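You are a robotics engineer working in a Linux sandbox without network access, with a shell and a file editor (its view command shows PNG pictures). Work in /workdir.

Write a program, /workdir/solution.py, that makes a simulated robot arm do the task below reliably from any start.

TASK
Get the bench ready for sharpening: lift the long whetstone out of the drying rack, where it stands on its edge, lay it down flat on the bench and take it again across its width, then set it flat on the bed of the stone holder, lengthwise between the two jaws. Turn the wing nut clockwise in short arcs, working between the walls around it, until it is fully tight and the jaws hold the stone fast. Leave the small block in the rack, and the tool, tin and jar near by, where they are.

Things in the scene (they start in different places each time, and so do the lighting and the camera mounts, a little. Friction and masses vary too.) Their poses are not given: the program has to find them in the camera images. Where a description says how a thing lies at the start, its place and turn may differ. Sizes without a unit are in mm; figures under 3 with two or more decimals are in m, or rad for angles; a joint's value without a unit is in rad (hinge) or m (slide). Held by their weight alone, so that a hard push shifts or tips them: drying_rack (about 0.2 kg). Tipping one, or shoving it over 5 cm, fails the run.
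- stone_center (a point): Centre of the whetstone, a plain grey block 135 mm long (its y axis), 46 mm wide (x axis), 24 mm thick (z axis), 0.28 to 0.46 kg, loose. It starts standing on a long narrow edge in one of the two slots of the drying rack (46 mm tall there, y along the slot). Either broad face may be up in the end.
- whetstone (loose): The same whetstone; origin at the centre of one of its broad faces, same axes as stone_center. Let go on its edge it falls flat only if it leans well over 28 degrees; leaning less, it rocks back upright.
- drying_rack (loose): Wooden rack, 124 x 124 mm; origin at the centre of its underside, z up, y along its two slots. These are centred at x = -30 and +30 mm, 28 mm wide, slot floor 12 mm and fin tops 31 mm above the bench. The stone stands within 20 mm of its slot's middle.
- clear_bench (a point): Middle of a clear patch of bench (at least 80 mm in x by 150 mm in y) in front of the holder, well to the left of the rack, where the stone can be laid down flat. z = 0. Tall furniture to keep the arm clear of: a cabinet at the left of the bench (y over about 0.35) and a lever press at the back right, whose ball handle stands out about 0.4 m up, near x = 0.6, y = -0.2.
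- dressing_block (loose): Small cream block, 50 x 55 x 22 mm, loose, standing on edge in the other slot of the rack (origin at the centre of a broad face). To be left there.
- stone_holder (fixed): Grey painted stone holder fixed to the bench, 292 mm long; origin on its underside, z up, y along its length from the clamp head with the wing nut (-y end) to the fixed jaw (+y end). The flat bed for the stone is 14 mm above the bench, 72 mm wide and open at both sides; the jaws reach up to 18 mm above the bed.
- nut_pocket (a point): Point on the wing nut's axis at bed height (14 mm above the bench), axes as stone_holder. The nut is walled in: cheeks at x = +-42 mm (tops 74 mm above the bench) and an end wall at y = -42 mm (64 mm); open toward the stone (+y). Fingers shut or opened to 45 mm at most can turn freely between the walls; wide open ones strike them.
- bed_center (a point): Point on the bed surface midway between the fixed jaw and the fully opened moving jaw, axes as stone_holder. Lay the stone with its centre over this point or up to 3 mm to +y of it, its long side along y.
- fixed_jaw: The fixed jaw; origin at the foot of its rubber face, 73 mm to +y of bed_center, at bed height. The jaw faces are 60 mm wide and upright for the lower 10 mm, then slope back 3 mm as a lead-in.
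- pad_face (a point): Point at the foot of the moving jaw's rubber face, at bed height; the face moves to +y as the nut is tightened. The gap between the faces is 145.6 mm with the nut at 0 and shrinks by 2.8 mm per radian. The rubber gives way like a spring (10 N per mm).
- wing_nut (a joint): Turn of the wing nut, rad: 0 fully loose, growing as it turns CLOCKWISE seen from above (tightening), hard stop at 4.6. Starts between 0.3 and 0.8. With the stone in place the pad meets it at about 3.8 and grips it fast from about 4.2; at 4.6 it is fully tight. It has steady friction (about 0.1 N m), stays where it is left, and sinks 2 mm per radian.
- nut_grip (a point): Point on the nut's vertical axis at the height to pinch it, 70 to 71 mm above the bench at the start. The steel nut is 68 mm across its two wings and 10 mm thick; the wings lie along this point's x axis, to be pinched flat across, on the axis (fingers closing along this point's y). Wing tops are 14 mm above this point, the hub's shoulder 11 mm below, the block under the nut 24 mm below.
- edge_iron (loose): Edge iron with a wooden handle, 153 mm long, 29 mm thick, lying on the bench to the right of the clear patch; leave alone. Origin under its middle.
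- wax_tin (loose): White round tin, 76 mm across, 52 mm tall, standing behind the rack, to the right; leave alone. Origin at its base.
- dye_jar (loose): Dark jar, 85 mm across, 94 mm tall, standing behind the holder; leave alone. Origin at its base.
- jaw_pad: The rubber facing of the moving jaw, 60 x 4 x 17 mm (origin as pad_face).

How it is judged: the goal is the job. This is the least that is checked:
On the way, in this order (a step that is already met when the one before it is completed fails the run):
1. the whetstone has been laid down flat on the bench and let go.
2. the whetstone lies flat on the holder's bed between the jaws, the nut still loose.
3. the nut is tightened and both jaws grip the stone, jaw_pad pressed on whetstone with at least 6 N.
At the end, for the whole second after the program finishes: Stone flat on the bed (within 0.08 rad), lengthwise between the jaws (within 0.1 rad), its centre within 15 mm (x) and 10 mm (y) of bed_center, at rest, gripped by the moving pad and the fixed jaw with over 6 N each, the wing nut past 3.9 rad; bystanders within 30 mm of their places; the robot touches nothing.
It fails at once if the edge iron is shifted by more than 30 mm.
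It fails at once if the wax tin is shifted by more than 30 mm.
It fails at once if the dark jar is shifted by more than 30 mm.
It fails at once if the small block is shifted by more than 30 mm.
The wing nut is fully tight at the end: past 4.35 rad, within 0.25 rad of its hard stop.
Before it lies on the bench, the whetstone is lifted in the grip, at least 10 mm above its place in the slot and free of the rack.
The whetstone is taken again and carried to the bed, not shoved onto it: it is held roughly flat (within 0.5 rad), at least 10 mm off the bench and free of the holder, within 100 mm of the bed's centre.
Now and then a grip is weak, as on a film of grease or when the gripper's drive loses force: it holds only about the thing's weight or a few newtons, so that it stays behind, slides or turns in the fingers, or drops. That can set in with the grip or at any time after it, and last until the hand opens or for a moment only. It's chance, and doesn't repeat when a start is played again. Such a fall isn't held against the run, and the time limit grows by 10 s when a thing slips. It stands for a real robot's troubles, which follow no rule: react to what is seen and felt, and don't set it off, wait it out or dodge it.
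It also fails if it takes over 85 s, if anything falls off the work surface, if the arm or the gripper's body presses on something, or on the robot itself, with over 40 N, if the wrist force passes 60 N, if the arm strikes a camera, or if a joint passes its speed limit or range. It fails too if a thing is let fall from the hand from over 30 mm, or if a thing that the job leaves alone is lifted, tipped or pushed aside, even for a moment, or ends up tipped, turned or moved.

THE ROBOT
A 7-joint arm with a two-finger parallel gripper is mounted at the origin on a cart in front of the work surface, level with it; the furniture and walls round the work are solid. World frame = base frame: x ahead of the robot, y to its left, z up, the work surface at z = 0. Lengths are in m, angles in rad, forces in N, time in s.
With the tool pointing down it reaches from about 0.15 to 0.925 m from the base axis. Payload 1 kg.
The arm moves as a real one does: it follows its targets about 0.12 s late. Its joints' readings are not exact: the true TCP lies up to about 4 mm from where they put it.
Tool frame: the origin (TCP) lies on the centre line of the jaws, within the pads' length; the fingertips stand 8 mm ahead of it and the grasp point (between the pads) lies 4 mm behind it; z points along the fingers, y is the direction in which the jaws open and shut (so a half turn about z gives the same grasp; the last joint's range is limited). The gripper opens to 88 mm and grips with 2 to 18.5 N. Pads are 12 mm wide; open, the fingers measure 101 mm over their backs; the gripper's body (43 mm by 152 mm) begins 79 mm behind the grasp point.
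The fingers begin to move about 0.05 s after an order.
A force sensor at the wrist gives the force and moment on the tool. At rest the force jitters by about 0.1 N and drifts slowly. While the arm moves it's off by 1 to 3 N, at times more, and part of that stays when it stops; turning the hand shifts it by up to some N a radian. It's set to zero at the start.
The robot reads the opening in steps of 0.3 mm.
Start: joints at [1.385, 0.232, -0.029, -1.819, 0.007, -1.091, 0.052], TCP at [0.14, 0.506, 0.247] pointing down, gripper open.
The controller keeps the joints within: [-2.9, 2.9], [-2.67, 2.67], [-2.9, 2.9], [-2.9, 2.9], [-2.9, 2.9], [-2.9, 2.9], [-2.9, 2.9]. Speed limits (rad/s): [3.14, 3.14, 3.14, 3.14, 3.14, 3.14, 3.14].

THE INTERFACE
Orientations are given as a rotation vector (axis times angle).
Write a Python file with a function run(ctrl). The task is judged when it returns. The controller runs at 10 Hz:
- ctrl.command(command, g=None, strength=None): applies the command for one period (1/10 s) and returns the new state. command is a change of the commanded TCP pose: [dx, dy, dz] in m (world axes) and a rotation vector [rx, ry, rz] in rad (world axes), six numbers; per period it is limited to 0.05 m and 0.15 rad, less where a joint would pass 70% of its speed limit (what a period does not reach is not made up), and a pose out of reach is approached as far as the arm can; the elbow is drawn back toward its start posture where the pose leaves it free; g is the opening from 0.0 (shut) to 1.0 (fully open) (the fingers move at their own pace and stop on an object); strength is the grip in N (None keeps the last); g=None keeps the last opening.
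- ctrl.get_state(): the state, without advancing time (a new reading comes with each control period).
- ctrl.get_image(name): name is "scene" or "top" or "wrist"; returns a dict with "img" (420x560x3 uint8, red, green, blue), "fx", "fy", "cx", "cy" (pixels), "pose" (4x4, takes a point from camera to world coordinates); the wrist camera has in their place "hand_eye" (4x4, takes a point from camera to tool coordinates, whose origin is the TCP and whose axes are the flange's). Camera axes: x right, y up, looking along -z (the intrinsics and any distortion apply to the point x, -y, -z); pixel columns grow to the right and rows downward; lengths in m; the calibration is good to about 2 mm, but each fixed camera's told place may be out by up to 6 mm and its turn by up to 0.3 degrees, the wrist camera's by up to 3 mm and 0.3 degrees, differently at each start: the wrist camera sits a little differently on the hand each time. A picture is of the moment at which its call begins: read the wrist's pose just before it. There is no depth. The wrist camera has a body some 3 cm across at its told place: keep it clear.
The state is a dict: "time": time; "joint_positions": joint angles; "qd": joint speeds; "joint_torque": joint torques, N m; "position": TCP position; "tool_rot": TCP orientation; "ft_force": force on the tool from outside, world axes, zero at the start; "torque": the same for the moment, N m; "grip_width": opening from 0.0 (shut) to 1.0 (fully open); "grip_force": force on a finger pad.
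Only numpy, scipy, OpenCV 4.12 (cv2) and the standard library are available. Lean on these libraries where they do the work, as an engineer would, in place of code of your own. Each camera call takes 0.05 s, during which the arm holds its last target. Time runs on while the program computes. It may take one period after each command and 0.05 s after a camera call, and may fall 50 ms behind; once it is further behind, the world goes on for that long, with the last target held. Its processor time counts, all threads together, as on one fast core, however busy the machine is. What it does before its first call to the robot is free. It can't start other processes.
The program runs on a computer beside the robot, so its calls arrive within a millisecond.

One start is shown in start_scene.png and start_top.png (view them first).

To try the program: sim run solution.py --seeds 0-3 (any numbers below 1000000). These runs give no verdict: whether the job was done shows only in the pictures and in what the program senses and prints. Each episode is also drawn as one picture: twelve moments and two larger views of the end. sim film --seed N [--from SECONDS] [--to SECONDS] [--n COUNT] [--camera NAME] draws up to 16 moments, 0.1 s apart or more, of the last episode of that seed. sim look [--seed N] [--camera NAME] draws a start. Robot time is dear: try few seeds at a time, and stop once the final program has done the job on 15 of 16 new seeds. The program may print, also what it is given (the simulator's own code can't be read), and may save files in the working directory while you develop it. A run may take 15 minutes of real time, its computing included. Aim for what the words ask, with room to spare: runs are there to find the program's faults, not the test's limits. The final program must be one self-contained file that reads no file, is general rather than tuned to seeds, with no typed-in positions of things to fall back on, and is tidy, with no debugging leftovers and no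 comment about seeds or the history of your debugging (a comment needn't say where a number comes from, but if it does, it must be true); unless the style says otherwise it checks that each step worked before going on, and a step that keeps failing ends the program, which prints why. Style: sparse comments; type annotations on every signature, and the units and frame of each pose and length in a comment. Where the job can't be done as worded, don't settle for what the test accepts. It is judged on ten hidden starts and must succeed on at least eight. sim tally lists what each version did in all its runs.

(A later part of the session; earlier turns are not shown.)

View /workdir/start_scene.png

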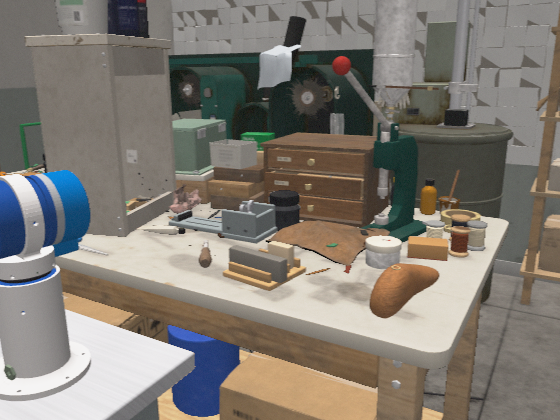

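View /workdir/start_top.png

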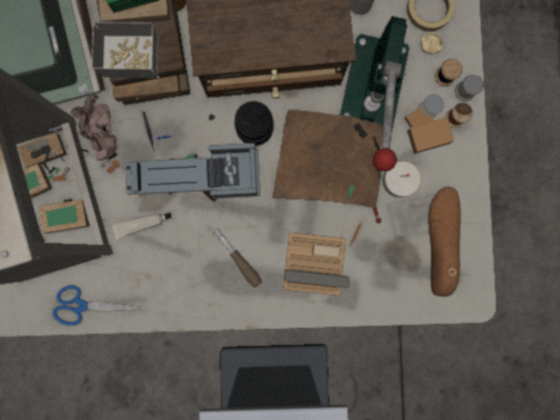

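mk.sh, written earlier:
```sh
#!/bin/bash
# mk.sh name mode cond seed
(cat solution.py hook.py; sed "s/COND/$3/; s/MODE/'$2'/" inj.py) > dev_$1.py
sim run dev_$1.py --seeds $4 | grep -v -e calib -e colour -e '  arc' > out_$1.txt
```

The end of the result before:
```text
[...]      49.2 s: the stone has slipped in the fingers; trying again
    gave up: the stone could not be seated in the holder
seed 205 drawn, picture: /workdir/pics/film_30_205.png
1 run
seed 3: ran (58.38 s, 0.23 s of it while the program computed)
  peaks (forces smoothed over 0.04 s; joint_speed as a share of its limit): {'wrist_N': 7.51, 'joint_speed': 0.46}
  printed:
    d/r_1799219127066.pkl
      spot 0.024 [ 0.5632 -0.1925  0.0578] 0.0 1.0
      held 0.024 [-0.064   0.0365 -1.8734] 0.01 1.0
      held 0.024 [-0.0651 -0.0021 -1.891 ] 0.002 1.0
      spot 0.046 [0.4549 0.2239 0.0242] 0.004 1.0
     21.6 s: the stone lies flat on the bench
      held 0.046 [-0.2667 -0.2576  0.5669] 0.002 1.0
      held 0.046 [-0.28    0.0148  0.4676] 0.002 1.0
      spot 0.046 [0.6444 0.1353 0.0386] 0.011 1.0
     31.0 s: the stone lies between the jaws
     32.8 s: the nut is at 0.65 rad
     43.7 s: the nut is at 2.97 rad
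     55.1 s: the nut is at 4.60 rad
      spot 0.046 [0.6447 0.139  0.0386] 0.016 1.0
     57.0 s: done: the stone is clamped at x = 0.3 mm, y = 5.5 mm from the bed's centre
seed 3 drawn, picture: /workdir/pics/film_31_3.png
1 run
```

```bash
cd /workdir && cat -n solution.py | sed -n 1,400p
```

```bash
cd /workdir && cat -n solution.py | sed -n 400,800p
```

```bash
cd /workdir && cat hook.py dv.py inj.py mk.sh; ls d; sim tally
```

```text
     1	"""Move the whetstone from the drying rack into the stone holder and clamp it there.
     2	
     3	Lengths are in m, angles in rad, forces in N and moments in N m. A pose is a 4x4 matrix
     4	that takes points from a thing's own frame to the world (base) frame, unless noted.
     5	The things' own frames, all with z up:
     6	  stone   centre of whichever face is on top, y along its length
     7	  holder  bed_center, y toward the fixed jaw
     8	  rack    centre of its underside, y along the slots, the stone's slot at -x
     9	  nut     nut_grip, x along the wings
    10	"""
    11	from __future__ import annotations
    12	
    13	from dataclasses import dataclass, replace
    14	from typing import Any, Callable, Sequence
    15	
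    16	import cv2
    17	import numpy as np
    18	from numpy.linalg import inv, norm
    19	from scipy.interpolate import PchipInterpolator
    20	from scipy.optimize import least_squares
    21	from scipy.spatial.distance import cdist
    22	from scipy.spatial.transform import Rotation
    23	
    24	Array = np.ndarray
    25	Pose = np.ndarray
    26	Box = tuple[float, float, float, float]  # x from, x to, y from, y to; m, in a thing's own frame
    27	Pattern = Sequence[tuple[Box, float]]  # boxes with their shades, painted in order; the first is the extent
    28	
    29	PERIOD = 0.1  # s
    30	
    31	# Stone frame, m.
    32	LENGTH, WIDTH, THICKNESS = 0.135, 0.046, 0.024
    33	BEVEL = 0.0014  # how far inside the rounded edges a face looks to end
    34	WORN_PANEL = (-0.017, 0.017, -0.050, 0.050)  # darker middle of one broad face
    35	LEAST_WEIGHT = 2.7  # N
    36	
    37	# Rack frame, m.
    38	SLOT_X, SLOT_FLOOR = 0.030, 0.012
    39	BLOCK, BLOCK_TOP = (0.016, 0.044, -0.050, 0.050), 0.067  # room the small block may take up
    40	
    41	# Holder frame, m; the bed is BED_Z above the bench.
    42	BED_Z = 0.014
    43	SEAT_Y, NUT_Y = 0.001, -0.127
    44	FIXED_RUBBER = (-0.030, 0.030, 0.073, 0.080)
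    45	GROOVES = [(x - 0.0012, x + 0.0012, -0.049, 0.057) for x in (-0.017, 0.017)]
    46	POCKET, POCKET_TOP = (-0.052, 0.052, -0.180, -0.083), 0.071  # the walls and the nut between them
    47	NUT_Z, NUT_SINK = 0.0576, 0.002  # pinch height when fully loose, and its fall per rad
    48	
    49	# Turn of the wing nut, rad, clockwise from fully loose.
    50	NUT_START, NUT_TIGHT, NUT_STOP, NUT_ARC = 0.55, 4.5, 4.6, 1.0
    51	WING_PHASE = 0.5  # yaw of the wings in the holder frame when fully loose
    52	STALL_MOMENT = 0.33  # N m, more than thread friction and the rubber together ask
    53	
    54	# Tool frame, m.
    55	MAX_OPENING = 0.088
    56	PAD_HALF_WIDTH, PAD_THICKNESS, PAD_TIP_Z, PAD_ROOT_Z = 0.005, 0.003, 0.006, -0.0412  # as seen
    57	FULL_GRIP = 18.5  # N
    58	WRIST_TURN = 2.65  # rad, how far the hand's heading may differ from the arm's bearing
    59	DOWN = np.diag([1.0, -1.0, -1.0, 1.0])  # the tool pointing down, in a frame with z up
    60	
    61	# World frame, m: the square that the top picture is searched in, and furniture to keep clear of.
    62	WORK_AREA, WORK_REACH = np.array([0.55, 0.0, 0.0]), 0.32
    63	CABINET_Y = 0.35
    64	ARM_MAX_Y = CABINET_Y - 0.11  # for the TCP, so that wrist and camera stay off the cabinet
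    65	PRESS_HANDLE = np.array([0.6, -0.2])
    66	
    67	LOOK_Z = 0.115  # m, TCP above the bench for wrist pictures
    68	CARRY_Z = 0.042  # m, the carried stone's underside above the bench: over fins, jaws and edge iron
    69	LEAN = 0.85  # rad, how far the stone is tipped before it is let go
    70	
    71	
    72	class StepFailed(Exception):
    73	    """A step keeps failing, so the job ends."""
    74	
    75	
    76	class Mishap(Exception):
    77	    """The stone slipped or the hand ran into something."""
    78	
    79	
    80	# ---------------------------------------------------------------- geometry
    81	
    82	def pose_of(position: Sequence[float], rotvec: Sequence[float]) -> Pose:
    83	    pose = np.eye(4)
    84	    pose[:3, :3] = cv2.Rodrigues(np.array(rotvec, float))[0]
    85	    pose[:3, 3] = position
    86	    return pose
    87	
    88	
    89	def level(position: Sequence[float], yaw: float = 0.0) -> Pose:
    90	    return pose_of(position, (0, 0, yaw))
    91	
    92	
    93	def turned(yaw: float) -> Pose:
    94	    return level((0, 0, 0), yaw)
    95	
    96	
    97	def raised(pose: Pose, height: float) -> Pose:
    98	    """The pose moved `height` m along world z."""
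    99	    return level((0, 0, height)) @ pose
   100	
   101	
   102	def rotvec_of(pose: Pose) -> Array:
   103	    return Rotation.from_matrix(pose[:3, :3]).as_rotvec()
   104	
   105	
   106	def yaw_of(pose: Pose) -> float:
   107	    return float(np.arctan2(pose[1, 0], pose[0, 0]))
   108	
   109	
   110	def tilt_of(pose: Pose) -> float:
   111	    return float(np.arccos(min(1.0, abs(pose[2, 2]))))
   112	
   113	
   114	def bearing_of(pose: Pose) -> float:
   115	    return float(np.arctan2(pose[1, 3], pose[0, 3]))
   116	
   117	
   118	def wrap(angle: float, period: float = 2 * np.pi) -> float:
   119	    return (angle + period / 2) % period - period / 2
   120	
   121	
   122	def apply(pose: Pose, points: Array) -> Array:
   123	    return points @ pose[:3, :3].T + pose[:3, 3]
   124	
   125	
   126	def centred(size_x: float, size_y: float) -> Box:
   127	    return -size_x / 2, size_x / 2, -size_y / 2, size_y / 2
   128	
   129	
   130	def outline(box: Box) -> Array:
   131	    """The box's four edges (4 x 2 x 3, m, own frame) at z = 0, anticlockwise seen from above."""
   132	    x0, x1, y0, y1 = box
   133	    corners = np.array([(x0, y0, 0), (x1, y0, 0), (x1, y1, 0), (x0, y1, 0)])
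   134	    return np.stack([corners, np.roll(corners, -1, axis=0)], axis=1)
   135	
   136	
   137	@dataclass(frozen=True)
   138	class Stone:
   139	    pose: Pose
   140	    across: float  # m, width of the face on top
   141	
   142	    @property
   143	    def on_edge(self) -> bool:
   144	        return self.across == THICKNESS
   145	
   146	    @property
   147	    def height(self) -> float:
   148	        """From the top face to the bottom one, m."""
   149	        return WIDTH if self.on_edge else THICKNESS
   150	
   151	    @property
   152	    def underside(self) -> float:
   153	        """World z under its middle, m."""
   154	        return self.pose[2, 3] - self.height
   155	
   156	    @property
   157	    def grip_depth(self) -> float:
   158	        """How far below the top face the TCP goes, m; the fingertips stay off fins and bench."""
   159	        return 0.015 if self.on_edge else 0.012
   160	
   161	    def rim(self, inset: float) -> Array:
   162	        """World points round the top face, `inset` m inside its edges."""
   163	        edges = outline(centred(self.across - 2 * inset, LENGTH - 2 * inset))
   164	        return apply(self.pose, np.linspace(edges[:, 0], edges[:, 1], 16).reshape(-1, 3))
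   165	
   166	    def hand_at(self, offset: Sequence[float]) -> Pose:
   167	        """Tool pose that straddles the stone, its TCP at `offset` (stone frame, m)."""
   168	        return self.pose @ level(offset, np.pi / 2) @ DOWN
   169	
   170	    def levelled(self) -> Stone:
   171	        return replace(self, pose=level(self.pose[:3, 3], yaw_of(self.pose)))
   172	
   173	    def end_for_end(self) -> Stone:
   174	        return replace(self, pose=self.pose @ turned(np.pi))
   175	
   176	    def handy(self) -> Stone:
   177	        """The same stone, its frame turned whichever way round suits the wrist's range."""
   178	        twist = wrap(yaw_of(self.pose) + np.pi / 2 - bearing_of(self.pose))
   179	        return self if WRIST_TURN - np.pi < twist <= WRIST_TURN else self.end_for_end()
   180	
   181	
   182	@dataclass(frozen=True)
   183	class Obstacle:
   184	    frame: Pose
   185	    box: Box
   186	    top: float  # m, own frame
   187	
   188	    def height_under(self, points: Array) -> float:
   189	        """World z (m) of its top if any of the world points is over or close by it, else 0."""
   190	        x, y, _ = apply(inv(self.frame), points).T
   191	        x0, x1, y0, y1 = np.add(self.box, (-0.01, 0.01, -0.01, 0.01))
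   192	        over = np.any((x0 < x) & (x < x1) & (y0 < y) & (y < y1))
   193	        return self.frame[2, 3] + self.top if over else 0.0
   194	
   195	
   196	# ---------------------------------------------------------------- vision tools
   197	
   198	def sample(img: Array, pixels: Array) -> Array:
   199	    return cv2.remap(img, pixels.astype(np.float32), None, cv2.INTER_LINEAR)
   200	
   201	
   202	@dataclass(frozen=True)
   203	class View:
   204	    img: Array
   205	    visible: Array  # 1 where the picture is not hidden by the hand
   206	    projection: Array  # 3x4, world (m) to pixels
   207	
   208	    @staticmethod
   209	    def of(shot: dict[str, Any], camera: Pose) -> View:
   210	        intrinsics = np.array([[shot["fx"], 0, shot["cx"]], [0, shot["fy"], shot["cy"]], [0, 0, 1]])
   211	        img = cv2.GaussianBlur(shot["img"].astype(np.float32), (0, 0), 0.7)
   212	        projection = intrinsics @ np.diag([1, -1, -1]) @ inv(camera)[:3]
   213	        return View(img, np.ones(img.shape[:2], np.float32), projection)
   214	
   215	    def project(self, points: Array) -> Array:
   216	        scaled = points @ self.projection[:, :3].T + self.projection[:, 3]
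   217	        return scaled[..., :2] / scaled[..., 2:]
   218	
   219	    def rectify(self, frame: Pose, box: Box, cell: float) -> Array:
   220	        """The picture on a box of the frame's xy plane: rows along x, `cell` m a pixel."""
   221	        x0, x1, y0, y1 = box
   222	        grid = np.array([[0, cell, x0 + cell / 2], [cell, 0, y0 + cell / 2], [0, 0, 0], [0, 0, 1]])
   223	        size = round((y1 - y0) / cell), round((x1 - x0) / cell)
   224	        return cv2.warpPerspective(self.img, self.projection @ frame @ grid, size,
   225	                                   flags=cv2.INTER_LINEAR | cv2.WARP_INVERSE_MAP)
   226	
   227	    def colour(self, points: Array) -> Array:
   228	        """Median colour of those world points (m) that can be seen."""
   229	        pixels = self.project(points)[None]
   230	        colours = sample(self.img, pixels)[sample(self.visible, pixels) > 0.9]
   231	        return np.median(colours, axis=0) if len(colours) else np.zeros(3, np.float32)
   232	
   233	    def grey(self) -> View:
   234	        return replace(self, img=cv2.cvtColor(self.img, cv2.COLOR_RGB2GRAY))
   235	
   236	    def unlike(self, colour: Array, shade_spread: float) -> View:
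   237	        """Each pixel rated from 0, for the colour, to 1 for a clearly different one."""
   238	        ratio = cv2.log((self.img + 1) / (colour + 1))
   239	        mean = np.full((1, 3), 1 / 3)
   240	        shade = cv2.transform(ratio, mean)
   241	        tint = cv2.transform(ratio ** 2, mean) - shade ** 2
   242	        distance = (shade / shade_spread) ** 2 + tint / 0.05 ** 2
   243	        return replace(self, img=1 - 1 / (1 + distance ** 2))
   244	
   245	
   246	def paint(pattern: Pattern, cell: float) -> Array:
   247	    """The pattern as a picture with rows along x, `cell` m a pixel."""
   248	    (x0, x1, y0, y1), ground = pattern[0]
   249	    x = x0 + cell * (np.arange(round((x1 - x0) / cell))[:, None] + 0.5)
   250	    y = y0 + cell * (np.arange(round((y1 - y0) / cell)) + 0.5)
   251	    picture = np.full((x.size, y.size), ground, np.float32)
   252	    for (x_from, x_to, y_from, y_to), shade in pattern[1:]:
   253	        cover = (np.clip(np.minimum(x - x_from, x_to - x) / cell + 0.5, 0, 1)
   254	                 * np.clip(np.minimum(y - y_from, y_to - y) / cell + 0.5, 0, 1))
   255	        picture += cover * (shade - picture)
   256	    return picture
   257	
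   258	
   259	def search(view: View, pattern: Pattern, around: Pose, reach: float, turns: Array, cell: float,
   260	           normed: bool = True) -> tuple[Pose, float]:
   261	    """Best pose and score of a pattern, within `reach` m of `around` and in its plane.
   262	
   263	    The score is a correlation or, if not `normed`, the picture's contrast over the pattern's.
   264	    """
   265	    template = paint(pattern, cell)
   266	    method = cv2.TM_CCOEFF_NORMED if normed else cv2.TM_CCOEFF
   267	    unit = 1.0 if normed else template.var() * template.size
   268	    window = np.add(pattern[0][0], (-reach, reach, -reach, reach))
   269	    best = around, -np.inf
   270	    for turn in turns:
   271	        frame = around @ turned(turn)
   272	        scores = cv2.matchTemplate(view.rectify(frame, window, cell), template, method) / unit
   273	        _, score, _, (column, row) = cv2.minMaxLoc(scores)
   274	        if score > best[1]:
   275	            best = frame @ level((row * cell - reach, column * cell - reach, 0)), score
   276	    return best
   277	
   278	
   279	def find_edges(view: View, pixels: Array, normals: Array, reach: float) -> Array:
   280	    """Pixels along each outward normal to the innermost step from dark to light; nan if none."""
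   281	    steps = np.arange(-reach - 1, reach + 1.25, 0.5)
   282	    profiles = sample(view.img, pixels[:, None] + steps[:, None] * normals[:, None])
   283	    slope = profiles[:, 2:] - profiles[:, :-2]
   284	    before, here, after = slope[:, :-2], slope[:, 1:-1], slope[:, 2:]
   285	    least = np.maximum(0.01 * view.img.max(), 0.25 * here.max(axis=1, keepdims=True))
   286	    peaks = (here > before) & (here >= after) & (here > least)
   287	    first = np.arange(len(pixels)), peaks.argmax(axis=1)
   288	    bend = np.minimum(before[first] - 2 * here[first] + after[first], -1e-6)
   289	    offsets = steps[2:-2][first[1]] + 0.25 * (before[first] - after[first]) / bend
   290	    return np.where(peaks.any(axis=1), offsets, np.nan)
   291	
   292	
   293	def fit_edges(view: View, edges: Array, guess: Pose, spread: Sequence[float],
   294	              reaches: Sequence[float]) -> tuple[Pose, float]:
   295	    """Pose that lays a thing's edges (own frame, m) on the picture's, and the share that agree.
   296	
   297	    `spread` is how far the guess may be out along and about its own axes (m, rad);
   298	    `reaches` are the search widths of the successive passes, in pixels.
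   299	    """
   300	    spans = edges[:, 1] - edges[:, 0]
   301	    counts = np.clip(norm(spans, axis=1) / 0.003, 6, 45).astype(int)
   302	    points = np.vstack([np.linspace(a, b, count + 4)[2:-2] for (a, b), count in zip(edges, counts)])
   303	    ahead = points + 0.01 * np.repeat(spans, counts, axis=0)
   304	
   305	    def placed(change: Array) -> Pose:
   306	        return guess @ pose_of(*np.split(change * spread, 2))
   307	
   308	    def gaps(change: Array) -> Array:
   309	        return np.sum((view.project(apply(placed(change), points[found])) - targets) * normals, axis=1)
   310	
   311	    def misses(change: Array) -> Array:
   312	        soft = reach / 3  # a stray edge counts for little more than this many pixels
   313	        return np.r_[soft * np.arctan(gaps(change) / soft), change]
   314	
   315	    change, share = np.zeros(6), 0.0
   316	    for reach in reaches:
   317	        pixels = view.project(apply(placed(change), points))
   318	        along = view.project(apply(placed(change), ahead)) - pixels
   319	        normals = along[:, ::-1] * (-1, 1) / norm(along, axis=1, keepdims=True)
   320	        offsets = find_edges(view, pixels, normals, reach)
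   321	        seen = sample(view.visible, pixels[None])[0] > 0.9
   322	        found = seen & np.isfinite(offsets)
   323	        if found.sum() < 12:
   324	            return guess, 0.0
   325	        normals = normals[found]
   326	        targets = pixels[found] + offsets[found, None] * normals
   327	        change = least_squares(misses, change, ftol=1e-3, max_nfev=15).x
   328	        share = np.sum(np.abs(gaps(change)) < 0.75 * reach) / max(seen.sum(), len(points) / 2)
   329	    return placed(change), float(share)
   330	
   331	
   332	# ---------------------------------------------------------------- things in the pictures
   333	
   334	# Each in its thing's own frame, m.
   335	BED_PATTERN = [((-0.032, 0.032, -0.066, 0.076), 1.0), *((box, 0.25) for box in (FIXED_RUBBER, *GROOVES))]
   336	HOLDER_PATTERN = [((-0.034, 0.034, -0.166, 0.096), 1.0), *BED_PATTERN[1:],
   337	                  ((-0.030, 0.030, -0.146, -0.072), 0.55), ((-0.030, 0.030, -0.079, -0.072), 0.25),
   338	                  ((-0.028, 0.028, NUT_Y - 0.008, NUT_Y + 0.008), 0.9)]
   339	HOLDER_EDGES = np.vstack([*map(outline, GROOVES), outline(FIXED_RUBBER)[:1]])
   340	RACK_PATTERN = [(centred(0.160, 0.160), 0.0), (centred(0.124, 0.124), 1.0),
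   341	                ((-SLOT_X - 0.012, -SLOT_X + 0.012, -0.062, 0.062), 0.0),
   342	                ((SLOT_X - 0.011, SLOT_X + 0.011, -0.025, 0.025), 0.6)]
   343	PANEL_PATTERN = [(centred(0.042, 0.128), 1.0), (WORN_PANEL, 0.0)]
   344	NUT_PATTERN = [(centred(0.060, 0.022), 0.0), (centred(0.060, 0.009), 1.0),
   345	               (centred(0.018, 0.019), 1.0), (centred(0.012, 0.009), 0.0)]
   346	FINE_TURNS = np.arange(-4, 5) * 0.015  # rad
   347	
   348	StoneFit = tuple[Stone, float]  # with a rating from 0 to 1
   349	
   350	
   351	def bench_colour(top: View) -> Array:
   352	    plan = top.rectify(level(WORK_AREA), centred(0.45, 2 * WORK_REACH), 0.005).reshape(-1, 3)
   353	    plain = np.ptp(plan, axis=1) < 0.25 * plan.max(axis=1)
   354	    return np.percentile(plan[plain], 65, axis=0).astype(np.float32)
   355	
   356	
   357	def spot_holder(top: View) -> Pose:
   358	    holder, score = search(top.grey(), HOLDER_PATTERN, level(WORK_AREA + (0, 0, BED_Z)), WORK_REACH,
   359	                           np.arange(-0.9, 0.91, 0.04), 0.003)
   360	    if score < 0.5:
   361	        raise StepFailed("the stone holder is not in the top picture")
   362	    return holder
   363	
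   364	
   365	def spot_rack(top: View) -> Pose:
   366	    balanced = top.img / bench_colour(top)
   367	    wood = replace(top, img=balanced[..., 0] - balanced[..., 2])
   368	    rack, score = search(wood, RACK_PATTERN, level(WORK_AREA + (0, 0, 0.03)), WORK_REACH,
   369	                         np.arange(-np.pi, np.pi, 0.07), 0.005)
   370	    if score < 0.5:
   371	        raise StepFailed("the drying rack is not in the top picture")
   372	    return level((*rack[:2, 3], 0), yaw_of(rack))
   373	
   374	
   375	def spot_clear_patch(top: View, holder: Pose, rack: Pose) -> Array:
   376	    """World xy (m) of a roomy bare patch in front of the holder and well left of the rack."""
   377	    cell = 0.0025
   378	    box = (WORK_AREA[0] - WORK_REACH, holder[0, 3], rack[1, 3], CABINET_Y + 0.05)
   379	    plan = top.rectify(np.eye(4), box, cell) / bench_colour(top)
   380	    shade = plan.mean(axis=2)
   381	    contrast = cv2.morphologyEx(shade, cv2.MORPH_GRADIENT, np.ones((3, 3)))
   382	    footprint = np.ones((round(0.06 / cell), round(LENGTH / cell)))
   383	    y = box[2] + cell * np.arange(shade.shape[1])
   384	    for faintest in (0.10, 0.13, 0.16):  # stains count as things, as long as that leaves room
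   385	        marks = (contrast > faintest) | (shade < 0.65) | (np.ptp(plan, axis=2) > faintest + 0.02)
   386	        _, labels, stats, _ = cv2.connectedComponentsWithStats(marks.astype(np.uint8))
   387	        taken = marks & (stats[labels, cv2.CC_STAT_AREA] >= 14)
   388	        blocked = cv2.dilate(taken.astype(np.uint8), footprint, borderValue=1)
   389	        room = cv2.distanceTransform(1 - blocked, cv2.DIST_L2, 3) * cell * (y < ARM_MAX_Y)
   390	        if room.max() > 0.012:
   391	            # Lean to the left, away from the edge iron's hardly visible blade.
   392	            _, _, _, (column, row) = cv2.minMaxLoc((room + 0.3 * y) * (room > 0.012))
   393	            return np.array([box[0] + row * cell, y[column]])
   394	    raise StepFailed("there is no clear patch of bench to lay the stone on")
   395	
   396	
   397	def pad_edges(opening: float) -> Array:
   398	    """Edges of the finger pads that the wrist camera sees against the bench; tool frame, m."""
   399	    x, y, back = PAD_HALF_WIDTH, opening / 2, opening / 2 + PAD_THICKNESS
   400	    chain = np.array([(x, back, PAD_TIP_Z), (x, y, PAD_TIP_Z), (-x, y, PAD_TIP_Z),
```

```text
   400	    chain = np.array([(x, back, PAD_TIP_Z), (x, y, PAD_TIP_Z), (-x, y, PAD_TIP_Z),
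   401	                      (-x, y, PAD_ROOT_Z), (-x, back, PAD_ROOT_Z)])
   402	    right = np.stack([chain[:-1], chain[1:]], axis=1)
   403	    return np.vstack([right, right[:, ::-1] * (1, -1, 1)])
   404	
   405	
   406	def mask_hand(view: View, tool: Pose, opening: float) -> None:
   407	    """Mark the fingers, `opening` m apart, and the gripper's body as hiding the picture."""
   408	    tip_and_root = ((0.008, 0.009, 0.009), (0.016, 0.032, -0.075))  # half width, thickness, tool z; m
   409	    finger = np.array([(x, opening / 2 - 0.001 + y, z) for half, thickness, z in tip_and_root
   410	                       for x in (-half, half) for y in (0, thickness)])
   411	    for side in (-1, 1):
   412	        corners = view.project(apply(tool, finger * (1, side, 1)))
   413	        cv2.fillConvexPoly(view.visible, cv2.convexHull(corners.astype(np.int32)), 0)
   414	    view.visible[-22:] = 0
   415	
   416	
   417	def fit_on_top(view: View, stone: Stone, edges: Array, spread: Sequence[float],
   418	               reaches: Sequence[float]) -> StoneFit:
   419	    """fit_edges for edges on the stone's top face, with the reaches in m."""
   420	    centre, beside = view.project(apply(stone.pose, np.array([(0, 0, 0), (0.001, 0, 0)])))
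   421	    pixels_per_m = norm(beside - centre) / 0.001
   422	    pose, share = fit_edges(view, edges, stone.pose, spread, pixels_per_m * np.array(reaches))
   423	    return replace(stone, pose=pose), share
   424	
   425	
   426	def fit_panel(view: View, stone: Stone, spread: Sequence[float]) -> StoneFit:
   427	    return fit_on_top(view.grey(), stone, outline(WORN_PANEL), spread, (0.005, 0.002, 0.0008))
   428	
   429	
   430	def fit_face(view: View, stone: Stone, spread: Sequence[float], sides: slice = slice(4)) -> StoneFit:
   431	    rated = view.unlike(view.colour(stone.rim(0.0045)), 0.12)
   432	    edges = outline(centred(stone.across - 2 * BEVEL, LENGTH - 2 * BEVEL))
   433	    return fit_on_top(rated, stone, edges[sides], spread, (0.004, 0.0022, 0.0013))
   434	
   435	
   436	def fit_held(view: View, expected: Stone) -> StoneFit:
   437	    spread = (0.0003, 0.004, 0.003, 0.03, 0.002, 0.002)
   438	    if expected.on_edge:
   439	        # Only the edge away from the camera is sure to show: the others border on the stone's own sides.
   440	        return fit_face(view, expected, spread, slice(1, 2))
   441	    stone, share = fit_panel(view, expected, spread)
   442	    return (stone, share) if share > 0.9 else fit_face(view, expected, spread)
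   443	
   444	
   445	def fit_tilted(fit: Callable[[View, Stone, Sequence[float]], StoneFit], view: View, rough: Stone) -> StoneFit:
   446	    """Best of the fits, free to tilt, that start level and with either end up."""
   447	    starts = [replace(rough, pose=rough.pose @ pose_of((0, 0, 0), (pitch, 0, 0))) for pitch in (0, -0.2, 0.2)]
   448	    return best_of([fit(view, start, (0.005, 0.005, 0.015, 0.15, 0.1, 0.05)) for start in starts])
   449	
   450	
   451	def best_of(fits: Sequence[StoneFit]) -> StoneFit:
   452	    return fits[np.argmax([rating for _, rating in fits])]
   453	
   454	
   455	def spot_by_panel(view: View, guess: Stone, reach: float, turns: Array) -> StoneFit:
   456	    pose, _ = search(view.grey(), PANEL_PATTERN, guess.levelled().pose, reach, turns, 0.002)
   457	    pose, score = search(view.grey(), PANEL_PATTERN, pose, 0.004, FINE_TURNS, 0.001)
   458	    return fit_tilted(fit_panel, view, replace(guess, pose=pose)) if score > 0.4 else (guess, 0.0)
   459	
   460	
   461	def spot_by_colour(view: View, colour: Array, guess: Stone, reach: float, turns: Array) -> StoneFit:
   462	    pattern = [(centred(guess.across + 0.016, LENGTH + 0.016), 1.0),
   463	               (centred(guess.across - 2 * BEVEL, LENGTH - 2 * BEVEL), 0.0)]
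   464	    lightings = [view.unlike(light * colour, 0.22) for light in (0.82, 1.0, 1.2)]
   465	    for rated in lightings:
   466	        rated.img[view.visible == 0] = 0.7
   467	    poses, scores = zip(*(search(rated, pattern, guess.levelled().pose, reach, turns, 0.003, normed=False)
   468	                          for rated in lightings))
   469	    best = np.argmax(scores)
   470	    pose, contrast = search(lightings[best], pattern, poses[best], 0.006, FINE_TURNS, 0.001, normed=False)
   471	    rough = replace(guess, pose=pose)
   472	    stone, share = fit_face(view, rough, (0.003, 0.003, 0.008, 1e-5, 1e-5, 0.03))
   473	    if share < 0.85:
   474	        # The rounded outline tells tilt poorly, so a tilt is believed only if it fits much better.
   475	        tilted, tilted_share = fit_tilted(fit_face, view, rough)
   476	        if tilted_share > share + 0.12:
   477	            stone, share = tilted, tilted_share
   478	    return stone, share * min(1.0, 1.7 * contrast)
   479	
   480	
   481	def spot_stone(view: View, colour: Array, guess: Stone, reach: float, turns: Array) -> StoneFit:
   482	    """The stone, with the guessed face up and within `reach` m of the guess."""
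   483	    if not guess.on_edge:
   484	        stone, share = spot_by_panel(view, guess, reach, turns)
   485	        if share > 0.9:
   486	            return stone, share
   487	    return spot_by_colour(view, colour, guess, reach, turns)
   488	
   489	
   490	# ---------------------------------------------------------------- the arm
   491	
   492	def to_knot(tool: Pose) -> Array:
   493	    """World position (m), heading within the wrist's range and tilt vector (rad) of a tool pose."""
   494	    upright = tool @ DOWN
   495	    _, _, z, w = Rotation.from_matrix(upright[:3, :3]).as_quat()
   496	    heading = bearing_of(tool) + wrap(2 * np.arctan2(z, w) - bearing_of(tool))
   497	    return np.r_[tool[:3, 3], heading, rotvec_of(upright @ turned(-heading))[:2]]
   498	
   499	
   500	def from_knot(knot: Array) -> Pose:
   501	    return pose_of(knot[:3], (*knot[4:], 0)) @ turned(knot[3]) @ DOWN
   502	
   503	
   504	def heading_of(tool: Pose) -> float:
   505	    return float(to_knot(tool)[3])
   506	
   507	
   508	class Arm:
   509	    def __init__(self, ctrl: Any) -> None:
   510	        self.ctrl = ctrl
   511	        self.state = ctrl.get_state()
   512	        self.goal = self.pose  # the commanded tool pose
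   513	        self.camera_fix = np.eye(4)  # correction of the told hand-eye pose, tool frame
   514	        self.held: float | None = None  # m, width of the stone in the hand
   515	
   516	    @property
   517	    def pose(self) -> Pose:
   518	        return pose_of(self.state["position"], self.state["tool_rot"])
   519	
   520	    @property
   521	    def opening(self) -> float:
   522	        """Gap between the pads, m."""
   523	        return self.state["grip_width"] * MAX_OPENING
   524	
   525	    @property
   526	    def force(self) -> Array:
   527	        """On the tool, world axes."""
   528	        return np.array(self.state["ft_force"])
   529	
   530	    def step(self, goal: Pose, opening: float | None = None, strength: float | None = None) -> None:
   531	        """Command a tool pose, and perhaps an opening (m) and a grip (N), for one period."""
   532	        change = np.r_[goal[:3, 3] - self.goal[:3, 3], rotvec_of(goal @ inv(self.goal))]
   533	        self.state = self.ctrl.command(change, None if opening is None else opening / MAX_OPENING, strength)
   534	        self.goal = goal
   535	        if self.held is not None and abs(self.opening - self.held) > 0.004:
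   536	            raise Mishap("the stone has left the fingers")
   537	
   538	    def wait(self, periods: int) -> None:
   539	        for _ in range(periods):
   540	            self.step(self.goal)
   541	
   542	    def move(self, *waypoints: Pose, speed: float = 0.3, opening: float | None = None) -> None:
   543	        """Glide through tool poses at about `speed` m/s, setting the opening (m), and stop."""
   544	        knots = np.array([to_knot(pose) for pose in (self.goal, *waypoints)])
   545	        legs = np.diff(knots, axis=0)
   546	        seconds = 1e-4 + np.max([norm(legs[:, :3], axis=1) / speed, np.abs(legs[:, 3]) / 1.35,
   547	                                 norm(legs[:, 4:], axis=1) / 0.5], axis=0)
   548	        path = PchipInterpolator(np.r_[0, np.cumsum(seconds)], knots)
   549	        pace = np.convolve(np.ones(int(np.ceil(seconds.sum() / PERIOD))), np.hanning(6)[1:-1])
   550	        force_limit = max(25.0, norm(self.force) + 5)
   551	        for instant in np.cumsum(pace) / pace.sum() * seconds.sum():
   552	            self.step(from_knot(path(instant)), opening)
   553	            if norm(self.force) > force_limit:
   554	                self.step(self.pose)
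   555	                raise Mishap("the hand ran into something")
   556	
   557	    def settle(self) -> None:
   558	        """Come to rest, and make up for what the arm has fallen short of its goal."""
   559	        for _ in range(3):
   560	            self.wait(3)
   561	            goal, error = self.goal, inv(self.goal) @ self.pose
   562	            if norm(error[:3, 3]) < 0.0008 and norm(rotvec_of(error)) < 0.006:
   563	                return
   564	            self.goal = self.pose
   565	            self.step(goal)
   566	
   567	    def probe(self, target: Pose, threshold: float, speed: float) -> float:
   568	        """Creep at `speed` m/s to a tool pose until pushed back with `threshold` N; the m left."""
   569	        start, rest = self.goal, self.force
   570	        way = target[:3, 3] - start[:3, 3]
   571	        count = int(np.ceil(norm(way) / speed / PERIOD))
   572	        for share in np.r_[np.linspace(0, 1, count + 1)[1:], 1, 1]:
   573	            self.step(level(share * way) @ start)
   574	            if (rest - self.force) @ way > threshold * norm(way):
   575	                self.step(level(self.pose[:3, 3] - self.goal[:3, 3]) @ self.goal)
   576	                break
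   577	        return float(norm(target[:3, 3] - self.goal[:3, 3]))
   578	
   579	    def fingers(self, opening: float) -> None:
   580	        """Order an opening (m) and wait for the fingers to stop."""
   581	        self.step(self.goal, opening, FULL_GRIP)
   582	        for _ in range(10):
   583	            before = self.opening
   584	            self.wait(1)
   585	            if abs(self.opening - before) < 0.0005:
   586	                return
   587	
   588	    def look(self) -> View:
   589	        self.state = self.ctrl.get_state()
   590	        shot = self.ctrl.get_image("wrist")
   591	        view = View.of(shot, self.pose @ self.camera_fix @ shot["hand_eye"])
   592	        mask_hand(view, self.pose, self.opening)
   593	        return view
   594	
   595	    def calibrate_camera(self) -> bool:
   596	        """Correct the hand-eye pose so that the finger pads appear where they are."""
   597	        shot = self.ctrl.get_image("wrist")
   598	        view, edges = View.of(shot, shot["hand_eye"]).grey(), pad_edges(self.opening)
   599	        pads, _ = fit_edges(view, edges, np.eye(4), (0.003, 0.003, 0.003, 1e-5, 1e-5, 1e-5), (13, 5))
   600	        pads, share = fit_edges(view, edges, pads, (0.001, 0.001, 0.001, 0.004, 1e-5, 0.002), (2,))
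   601	        good = share > 0.75 and norm(pads[:3, 3]) < 0.007
   602	        if good:
   603	            self.camera_fix = inv(pads)
   604	        return good
   605	
   606	
   607	# ---------------------------------------------------------------- the job
   608	
   609	class Job:
   610	    def __init__(self, ctrl: Any) -> None:
   611	        self.arm = Arm(ctrl)
   612	        shot = ctrl.get_image("top")
   613	        top = View.of(shot, shot["pose"])
   614	        self.holder = spot_holder(top)
   615	        self.rack = spot_rack(top)
   616	        self.patch = spot_clear_patch(top, self.holder, self.rack)  # world xy, m
   617	        self.stone_colour: Array | None = None
   618	        self.grip = np.eye(4)  # pose of the held stone in the tool frame
   619	
   620	    @property
   621	    def bench_z(self) -> float:
   622	        """World z (m) of the bench as the arm reads it."""
   623	        return self.holder[2, 3] - BED_Z
   624	
   625	    @property
   626	    def seat(self) -> Stone:
   627	        return Stone(self.holder @ level((0, SEAT_Y, THICKNESS)), WIDTH)
   628	
   629	    def report(self, text: str) -> None:
   630	        print(f"{self.arm.state['time']:5.1f} s: {text}")
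   631	
   632	    def survey(self) -> None:
   633	        """Calibrate the wrist camera and measure the holder with it."""
   634	        calibrated = self.arm.calibrate_camera()
   635	        self.arm.move(level((*self.patch, LOOK_Z + 0.03), np.pi / 2) @ DOWN, speed=0.4)
   636	        if not (self.arm.calibrate_camera() or calibrated):
   637	            raise StepFailed("the wrist camera does not see the finger pads")
   638	        for shift in (0.0, 0.02):
   639	            self.arm.move(self.holder @ level((shift, -0.025, LOOK_Z - BED_Z), np.pi / 2) @ DOWN)
   640	            self.arm.settle()
   641	            view = self.arm.look().grey()
   642	            rough, score = search(view, BED_PATTERN, self.holder, 0.022, FINE_TURNS, 0.001)
   643	            holder, share = fit_edges(view, HOLDER_EDGES, rough, (0.002, 0.002, 0.004, 1e-5, 1e-5, 0.02),
   644	                                      (3, 2))
   645	            if score > 0.5 and share > 0.6:
   646	                # The top camera is out by about the same at the rack.
   647	                self.rack = level(holder[:3, 3] - self.holder[:3, 3]) @ self.rack
   648	                self.holder = level(holder[:3, 3], yaw_of(holder))
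   649	                return
   650	        raise StepFailed("the wrist camera does not find the holder's bed")
   651	
   652	    # ------------------------------------------------------------ the stone
   653	
   654	    def resting(self, xy: Sequence[float], yaw: float, across: float, base: float = 0.0) -> Stone:
   655	        """A level stone at world xy (m) whose underside is `base` m above the bench."""
   656	        return Stone(level((*xy, self.bench_z + base + WIDTH + THICKNESS - across), yaw), across)
   657	
   658	    def is_on_bench(self, stone: Stone) -> bool:
   659	        return not stone.on_edge and tilt_of(stone.pose) < 0.07 and stone.underside < self.bench_z + 0.006
   660	
   661	    def is_seated(self, stone: Stone) -> bool:
   662	        error = inv(self.seat.pose) @ stone.pose
   663	        return (not stone.on_edge and tilt_of(error) < 0.07 and abs(wrap(yaw_of(error), np.pi)) < 0.05
   664	                and bool(np.all(np.abs(error[:3, 3]) < (0.007, 0.008, 0.0035))))
   665	
   666	    def look_at(self, stone: Stone) -> View:
   667	        """A wrist picture from as nearly over the stone as the furniture allows."""
   668	        stone = stone.levelled()
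   669	        tool = stone.hand_at((0.02, -0.02, 0))
   670	        tool[2, 3] = max(self.bench_z + LOOK_Z, stone.pose[2, 3] + 0.055)
   671	        tool[1, 3] = min(tool[1, 3], ARM_MAX_Y)
   672	        toward_handle = tool[0, 3] - (PRESS_HANDLE[0] - 0.065) if tool[1, 3] < PRESS_HANDLE[1] + 0.11 else 0.0
   673	        tool[0, 3] -= max(0.0, toward_handle)
   674	        if stone.on_edge and toward_handle > 0.02:
   675	            # Seen aslant, its side could pass for its top: duck under the handle instead.
   676	            low = stone.hand_at((0, -0.02, 0))
   677	            low[2, 3] = max(self.bench_z + BLOCK_TOP + 0.016, stone.pose[2, 3] + 0.025)
   678	            self.arm.move(tool, low, opening=0.066)
   679	        else:
   680	            self.arm.move(tool, opening=MAX_OPENING)
   681	        self.arm.settle()
   682	        return self.arm.look()
   683	
   684	    def locate(self, guess: Stone) -> Stone:
   685	        """Measure the stone; where it is not as guessed, search all round and look again."""
   686	        for _ in range(4):
   687	            view = self.look_at(guess)
   688	            if self.stone_colour is None:
   689	                self.stone_colour = view.colour(guess.rim(0.01))
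   690	            stone, rating = spot_stone(view, self.stone_colour, guess, 0.03, np.arange(-2, 3) * 0.08)
   691	            if rating > 0.7 and stone.underside > self.bench_z - 0.007:
   692	                return (stone.levelled() if tilt_of(stone.pose) < 0.07 else stone).handy()
   693	            either_face = [self.resting(guess.pose[:2, 3], 0.0, face, 0.01) for face in (WIDTH, THICKNESS)]
   694	            stone, rating = best_of([spot_stone(view, self.stone_colour, near, 0.12, np.arange(0, np.pi, 0.1))
   695	                                     for near in either_face])
   696	            guess = stone.handy() if rating > 0.2 else guess
   697	        raise StepFailed("the stone cannot be found")
   698	
   699	    def check_grip(self, stone: Stone) -> None:
   700	        """Measure how the stone sits in the hand, and object if it has slipped."""
   701	        view = self.arm.look()
   702	        expected = replace(stone, pose=self.arm.pose @ self.grip)
   703	        seen, share = fit_held(view, expected)
   704	        slip = inv(expected.pose) @ seen.pose  # stone frame
   705	        if share < 0.72 or abs(slip[1, 3]) > 0.005 or abs(slip[2, 3]) > 0.006 or tilt_of(slip) > 0.1:
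   706	            raise Mishap("the stone has slipped in the fingers")
   707	        self.grip = self.grip @ level((0, slip[1, 3], 0))
   708	
   709	    def pick(self, stone: Stone) -> None:
   710	        arm = self.arm
   711	        grasp = stone.hand_at((0, 0, -stone.grip_depth))
   712	        self.grip = inv(grasp) @ stone.pose
   713	        arm.move(stone.hand_at((0, 0, 0.022)), opening=stone.across + 0.022)
   714	        arm.move(stone.hand_at((0, 0, 0.012)))
   715	        arm.settle()
   716	        if arm.probe(grasp, 4.0, 0.035) > 0.005:
   717	            raise Mishap("the fingers landed on something")
   718	        arm.fingers(stone.across + 0.005)
   719	        unloaded = arm.force[2]
   720	        arm.fingers(0.0)
   721	        if abs(arm.opening - stone.across) > 0.003:
   722	            raise Mishap("the fingers did not close on the stone's faces")
   723	        _, along, above = (inv(stone.pose) @ arm.pose)[:3, 3]
   724	        self.grip = inv(stone.hand_at((0, along, above))) @ stone.pose
   725	        arm.held = stone.across
   726	        arm.move(raised(arm.goal, 0.015), speed=0.1)
   727	        arm.wait(1)
   728	        if unloaded - arm.force[2] < 0.7 * LEAST_WEIGHT or arm.state["grip_force"] < 0.85 * FULL_GRIP:
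   729	            raise Mishap("the grip is too weak to lift the stone")
   730	        self.check_grip(stone)
   731	
   732	    def route(self, stone: Stone, stops: Sequence[Array]) -> Array:
   733	        """Stone poses (world x, y, z in m, yaw) through stops (x, y, yaw), as low as obstacles allow."""
   734	        obstacles = [Obstacle(self.rack, BLOCK, BLOCK_TOP), Obstacle(self.holder, POCKET, POCKET_TOP)]
   735	        legs = [np.linspace(a, b, 12, endpoint=False) for a, b in zip(stops, stops[1:])]
   736	        track = np.vstack([*legs, stops[-1]])
   737	        rims = [Stone(level((x, y, 0), yaw), stone.across).rim(0.0) for x, y, yaw in track]
   738	        tops = np.array([max(obstacle.height_under(rim) for obstacle in obstacles) for rim in rims])
   739	        floors = np.maximum(tops + 0.01, self.bench_z + CARRY_Z)
   740	        ramps = floors - 1.2 * np.maximum(0, cdist(track[:, :2], track[:, :2]) - 0.02)
   741	        return np.c_[track[:, :2], ramps.max(axis=1) + stone.height, track[:, 2]]
   742	
   743	    def carry(self, stone: Stone, target: Pose) -> None:
   744	        """Take the held stone to a hover over a pose, by the route on which it would fall least."""
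   745	        now = self.arm.goal @ self.grip
   746	        start = np.r_[now[:2, 3], heading_of(self.arm.goal) - np.pi / 2]
   747	        end = np.r_[target[:2, 3], yaw_of(target)]
   748	        lengthwise = np.r_[now[:2, 1], 0] * np.sign(now[:2, 1] @ (end - start)[:2])
   749	        vias = [(start + end) / 2, end - 0.09 * np.r_[target[:2, 0], 0], start + 0.11 * lengthwise]
   750	        routes = [self.route(stone, [start, np.minimum(via, (np.inf, ARM_MAX_Y, np.inf)), end]) for via in vias]
   751	        lowest = routes[np.argmin([route[:, 2].max().round(3) for route in routes])]
   752	        hands = [level(point[:3], point[3]) @ inv(self.grip) for point in lowest]
   753	        self.arm.move(hands[0], speed=0.15)
   754	        self.arm.move(*hands[1:], speed=0.22)
   755	
   756	    def set_down(self, target: Pose, opening: float) -> None:
   757	        """Lower the held stone toward a pose until it bears on something, and open to `opening` m."""
   758	        hand = target @ inv(self.grip)
   759	        if self.arm.probe(raised(hand, 0.004), 2.0, 0.03) < 0.001:
   760	            if self.arm.probe(raised(hand, -0.008), 1.5, 0.01) < 0.0001:
   761	                raise Mishap("the stone was not felt to touch down")
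   762	        self.arm.held = None
   763	        self.arm.fingers(opening)
   764	
   765	    def lay_flat(self, stone: Stone) -> Stone:
   766	        """Tip the held stone toward the robot on one long edge, and slide the fingers off it."""
   767	        arm = self.arm
   768	        pivot = level((self.patch[0] + WIDTH / 2, self.patch[1], self.bench_z))
   769	        leaning = [pivot @ pose_of((0, 0, 0), (0, -lean, 0)) @ level((THICKNESS / 2, 0, WIDTH))
   770	                   for lean in np.linspace(0, LEAN, 4)]
   771	        self.carry(stone, leaning[0])
   772	        self.check_grip(stone)
   773	        arm.move(*(raised(pose, 0.012) @ inv(self.grip) for pose in leaning), speed=0.1)
   774	        arm.wait(2)
   775	        self.set_down(leaning[-1], THICKNESS + 0.008)
   776	        arm.move(arm.goal @ level((0, 0, -0.04)), speed=0.05)
   777	        return self.resting(self.patch, 0.0, WIDTH)
   778	
   779	    def put(self, stone: Stone, target: Stone) -> Stone:
   780	        self.carry(stone, target.pose)
   781	        self.arm.settle()
   782	        self.check_grip(stone)
   783	        self.set_down(target.pose, WIDTH + 0.012)
   784	        self.arm.move(raised(self.arm.goal, 0.045), speed=0.15)
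   785	        return target
   786	
   787	    def let_go(self, stone: Stone) -> Stone:
   788	        """After a mishap, lower the stone if it is still held and free the hand; where it may be."""
   789	        arm = self.arm
   790	        was_held, arm.held = arm.held, None
   791	        arm.wait(3)
   792	        below = arm.pose @ self.grip
   793	        if norm(below[:2, 3] - stone.pose[:2, 3]) > 0.01:
   794	            stone = self.resting(below[:2, 3], yaw_of(below), stone.across)
   795	        if was_held and abs(arm.opening - was_held) < 0.004:
   796	            way_down = max(0.001, arm.goal[2, 3] - (stone.pose[2, 3] - stone.grip_depth))
   797	            arm.probe(raised(arm.goal, -way_down), 4.0, 0.025)
   798	        if arm.opening > 0.005:
   799	            arm.fingers(min(arm.opening + 0.012, MAX_OPENING))
   800	        arm.move(arm.goal @ level((0, 0, -0.035)), speed=0.1)
```

```text

import pickle as _pk, time as _tm, traceback as _tb
_run = run
class _Rec:
    def __init__(s, c, f): s.c=c; s.f=f
    def get_state(s): return s.c.get_state()
    def command(s, cmd, g=None, strength=None):
        st=s.c.command(cmd,g,strength); _pk.dump(dict(st,cmd=np.array(cmd),g=g),s.f); return st
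    def get_image(s,n):
        st=s.c.get_state(); im=s.c.get_image(n); _pk.dump((n,st,im),s.f); return im
def run(ctrl):
    np.set_printoptions(precision=4,suppress=True,linewidth=160)
    f=f'd/r_{int(_tm.time()*1000)}.pkl'; print(f)
    try: _run(_Rec(ctrl,open(f,'wb',buffering=0)))
    except Exception: _tb.print_exc()
_fh=fit_held; _ss=spot_stone; _rt=Job.carry
def fit_held(v,e):
    s,sh=_fh(v,e); d=inv(e.pose)@s.pose; print('  held',e.across,d[:3,3]*1e3,round(tilt_of(d),3),round(sh,2)); return s,sh
def spot_stone(*a):
    s,r=_ss(*a); print('  spot',s.across,s.pose[:3,3],round(tilt_of(s.pose),3),round(r,2)); return s,r
import numpy as np,pickle,glob,cv2
from scipy.spatial.transform import Rotation as Rot
np.set_printoptions(precision=4,suppress=True,linewidth=150)
def camT(st,im):
    if 'pose' in im: return np.array(im['pose'])
    T=np.eye(4);T[:3,:3]=Rot.from_rotvec(st['tool_rot']).as_matrix();T[:3,3]=st['position'];return T@im['hand_eye']
def proj(st,im,P):
    T=camT(st,im);c=(P-T[:3,3])@T[:3,:3]
    return np.stack([im['cx']+im['fx']*c[...,0]/-c[...,2],im['cy']+im['fy']*c[...,1]/c[...,2]],-1)
def back(st,im,uv,z):
    T=camT(st,im);d=T[:3,:3]@[(uv[0]-im['cx'])/im['fx'],-(uv[1]-im['cy'])/im['fy'],-1]
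    return T[:3,3]+d*(z-T[2,3])/d[2]
def ortho(st,im,o,yaw,z,xr,yr,res):
    xs=np.arange(xr[0],xr[1],res);ys=np.arange(yr[0],yr[1],res)
    X,Y=np.meshgrid(xs,ys,indexing='ij');c,s=np.cos(yaw),np.sin(yaw)
    P=np.stack([o[0]+c*X-s*Y,o[1]+s*X+c*Y,X*0+z],-1);uv=proj(st,im,P).astype('f4')
    return cv2.remap(im['img'][:,:,::-1],uv[...,0],uv[...,1],cv2.INTER_CUBIC)
def load(f=-1):
    if isinstance(f,int): f=sorted(glob.glob('d/r_*'))[f]
    log=[];ims=[];h=open(f,'rb')
    while 1:
        try: r=pickle.load(h)
        except EOFError: return log,ims
        (log if isinstance(r,dict) else ims).append(r)
def sheet(ims,name='m.png',n=4,sc=.85):
    L=[cv2.putText(cv2.resize(i[2]['img'][:,:,::-1],None,fx=sc,fy=sc),'%.1f'%i[1]['time'],(5,20),0,.7,(0,255,255),2) for i in ims]
    L+=[L[0]*0]*(-len(L)%n);cv2.imwrite(name,np.vstack([np.hstack(L[k:k+n]) for k in range(0,len(L),n)]))
def dump(log,a,b):
    for s in log:
        if a<=s['time']<=b:
            R=Rot.from_rotvec(s['tool_rot']).as_matrix()
            print('%.2f'%s['time'],np.round(s['position']*1e3,1),'%.3f'%np.arctan2(R[1,0],R[0,0]),np.round(s['ft_force'],1),np.round(s['torque'],3),'w%.1f f%.1f'%(s['grip_width']*88,s['grip_force']),'q7 %.2f'%s['joint_positions'][6])

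_cmd0=_Rec.command
def _cmd(s,cmd,g=None,strength=None):
    st=s.c.get_state(); w=st['grip_width']*88; p=st['position']; held=st['grip_force']>10
    if not hasattr(s,'ph'): s.ph=0; s.n=0; s.p0=None
    tilt=tilt_of(pose_of(p,st['tool_rot']))
    if held and s.p0 is None: s.p0=p.copy()
    if not held and s.ph==0: s.p0=None
    if s.ph==0 and held and (COND):
        s.ph=1; print('INJECT',st['time'],p)
    if s.ph==1:
        s.n+=1
        if MODE=='drop':
            if s.n<=3: g=(w+8)/88 if s.n==1 else None
            else: g=0.0 if g is None else g; s.ph=2
        else:
            if g is not None and g>0: s.ph=2; strength=18.5
            else: strength=2.0
    return _cmd0(s,cmd,g,strength)
_Rec.command=_cmd
#!/bin/bash
# mk.sh name mode cond seed
(cat solution.py hook.py; sed "s/COND/$3/; s/MODE/'$2'/" inj.py) > dev_$1.py
sim run dev_$1.py --seeds $4 | grep -v -e calib -e colour -e '  arc' > out_$1.txt
p_1799215368883.pkl
q_1799215520096.pkl
q_1799215522310.pkl
r_1799219052487.pkl
r_1799219127066.pkl
versions 1-4: 5 runs
version 5, dev.py: 1 runs, on seeds 1; peak wrist force 8 N, highest fall 3 mm, largest shift of a thing to be left alone 0 mm
version 6, dev.py: 4 runs, on seeds 2-5; peak wrist force 21 N, highest fall 5 mm, largest shift of a thing to be left alone 0 mm
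version 7, dev_a.py: 1 runs, on seeds 6; peak wrist force 8 N, highest fall 15 mm, largest shift of a thing to be left alone 53 mm
version 8, dev_b.py: 1 runs, on seeds 7; peak wrist force 8 N, highest fall 15 mm, largest shift of a thing to be left alone 0 mm
version 9, dev_c.py: 1 runs, on seeds 8; peak wrist force 7 N, highest fall 5 mm, largest shift of a thing to be left alone 0 mm
version 10, dev_a.py: 1 runs, on seeds 9; peak wrist force 18 N, highest fall 5 mm, largest shift of a thing to be left alone 1 mm
version 11, dev_b.py: 1 runs, on seeds 10; peak wrist force 4 N, highest fall 2 mm, largest shift of a thing to be left alone 0 mm
version 12, dev_c.py: 1 runs, on seeds 11; peak wrist force 7 N, highest fall 2 mm, largest shift of a thing to be left alone 0 mm
version 13, dev_d.py: 1 runs, on seeds 12; peak wrist force 8 N, highest fall 2 mm, largest shift of a thing to be left alone 0 mm
version 14, solution.py: 4 runs, on seeds 100-103; peak wrist force 8 N, highest fall 4 mm, largest shift of a thing to be left alone 0 mm
version 15, solution.py: 8 runs, on seeds 200-207; peak wrist force 14 N, highest fall 4 mm, largest shift of a thing to be left alone 1 mm
version 16, dev.py: 2 runs, on seeds 3,205; peak wrist force 14 N, highest fall 4 mm, largest shift of a thing to be left alone 2 mm
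The program as it stands hasn't run.
```

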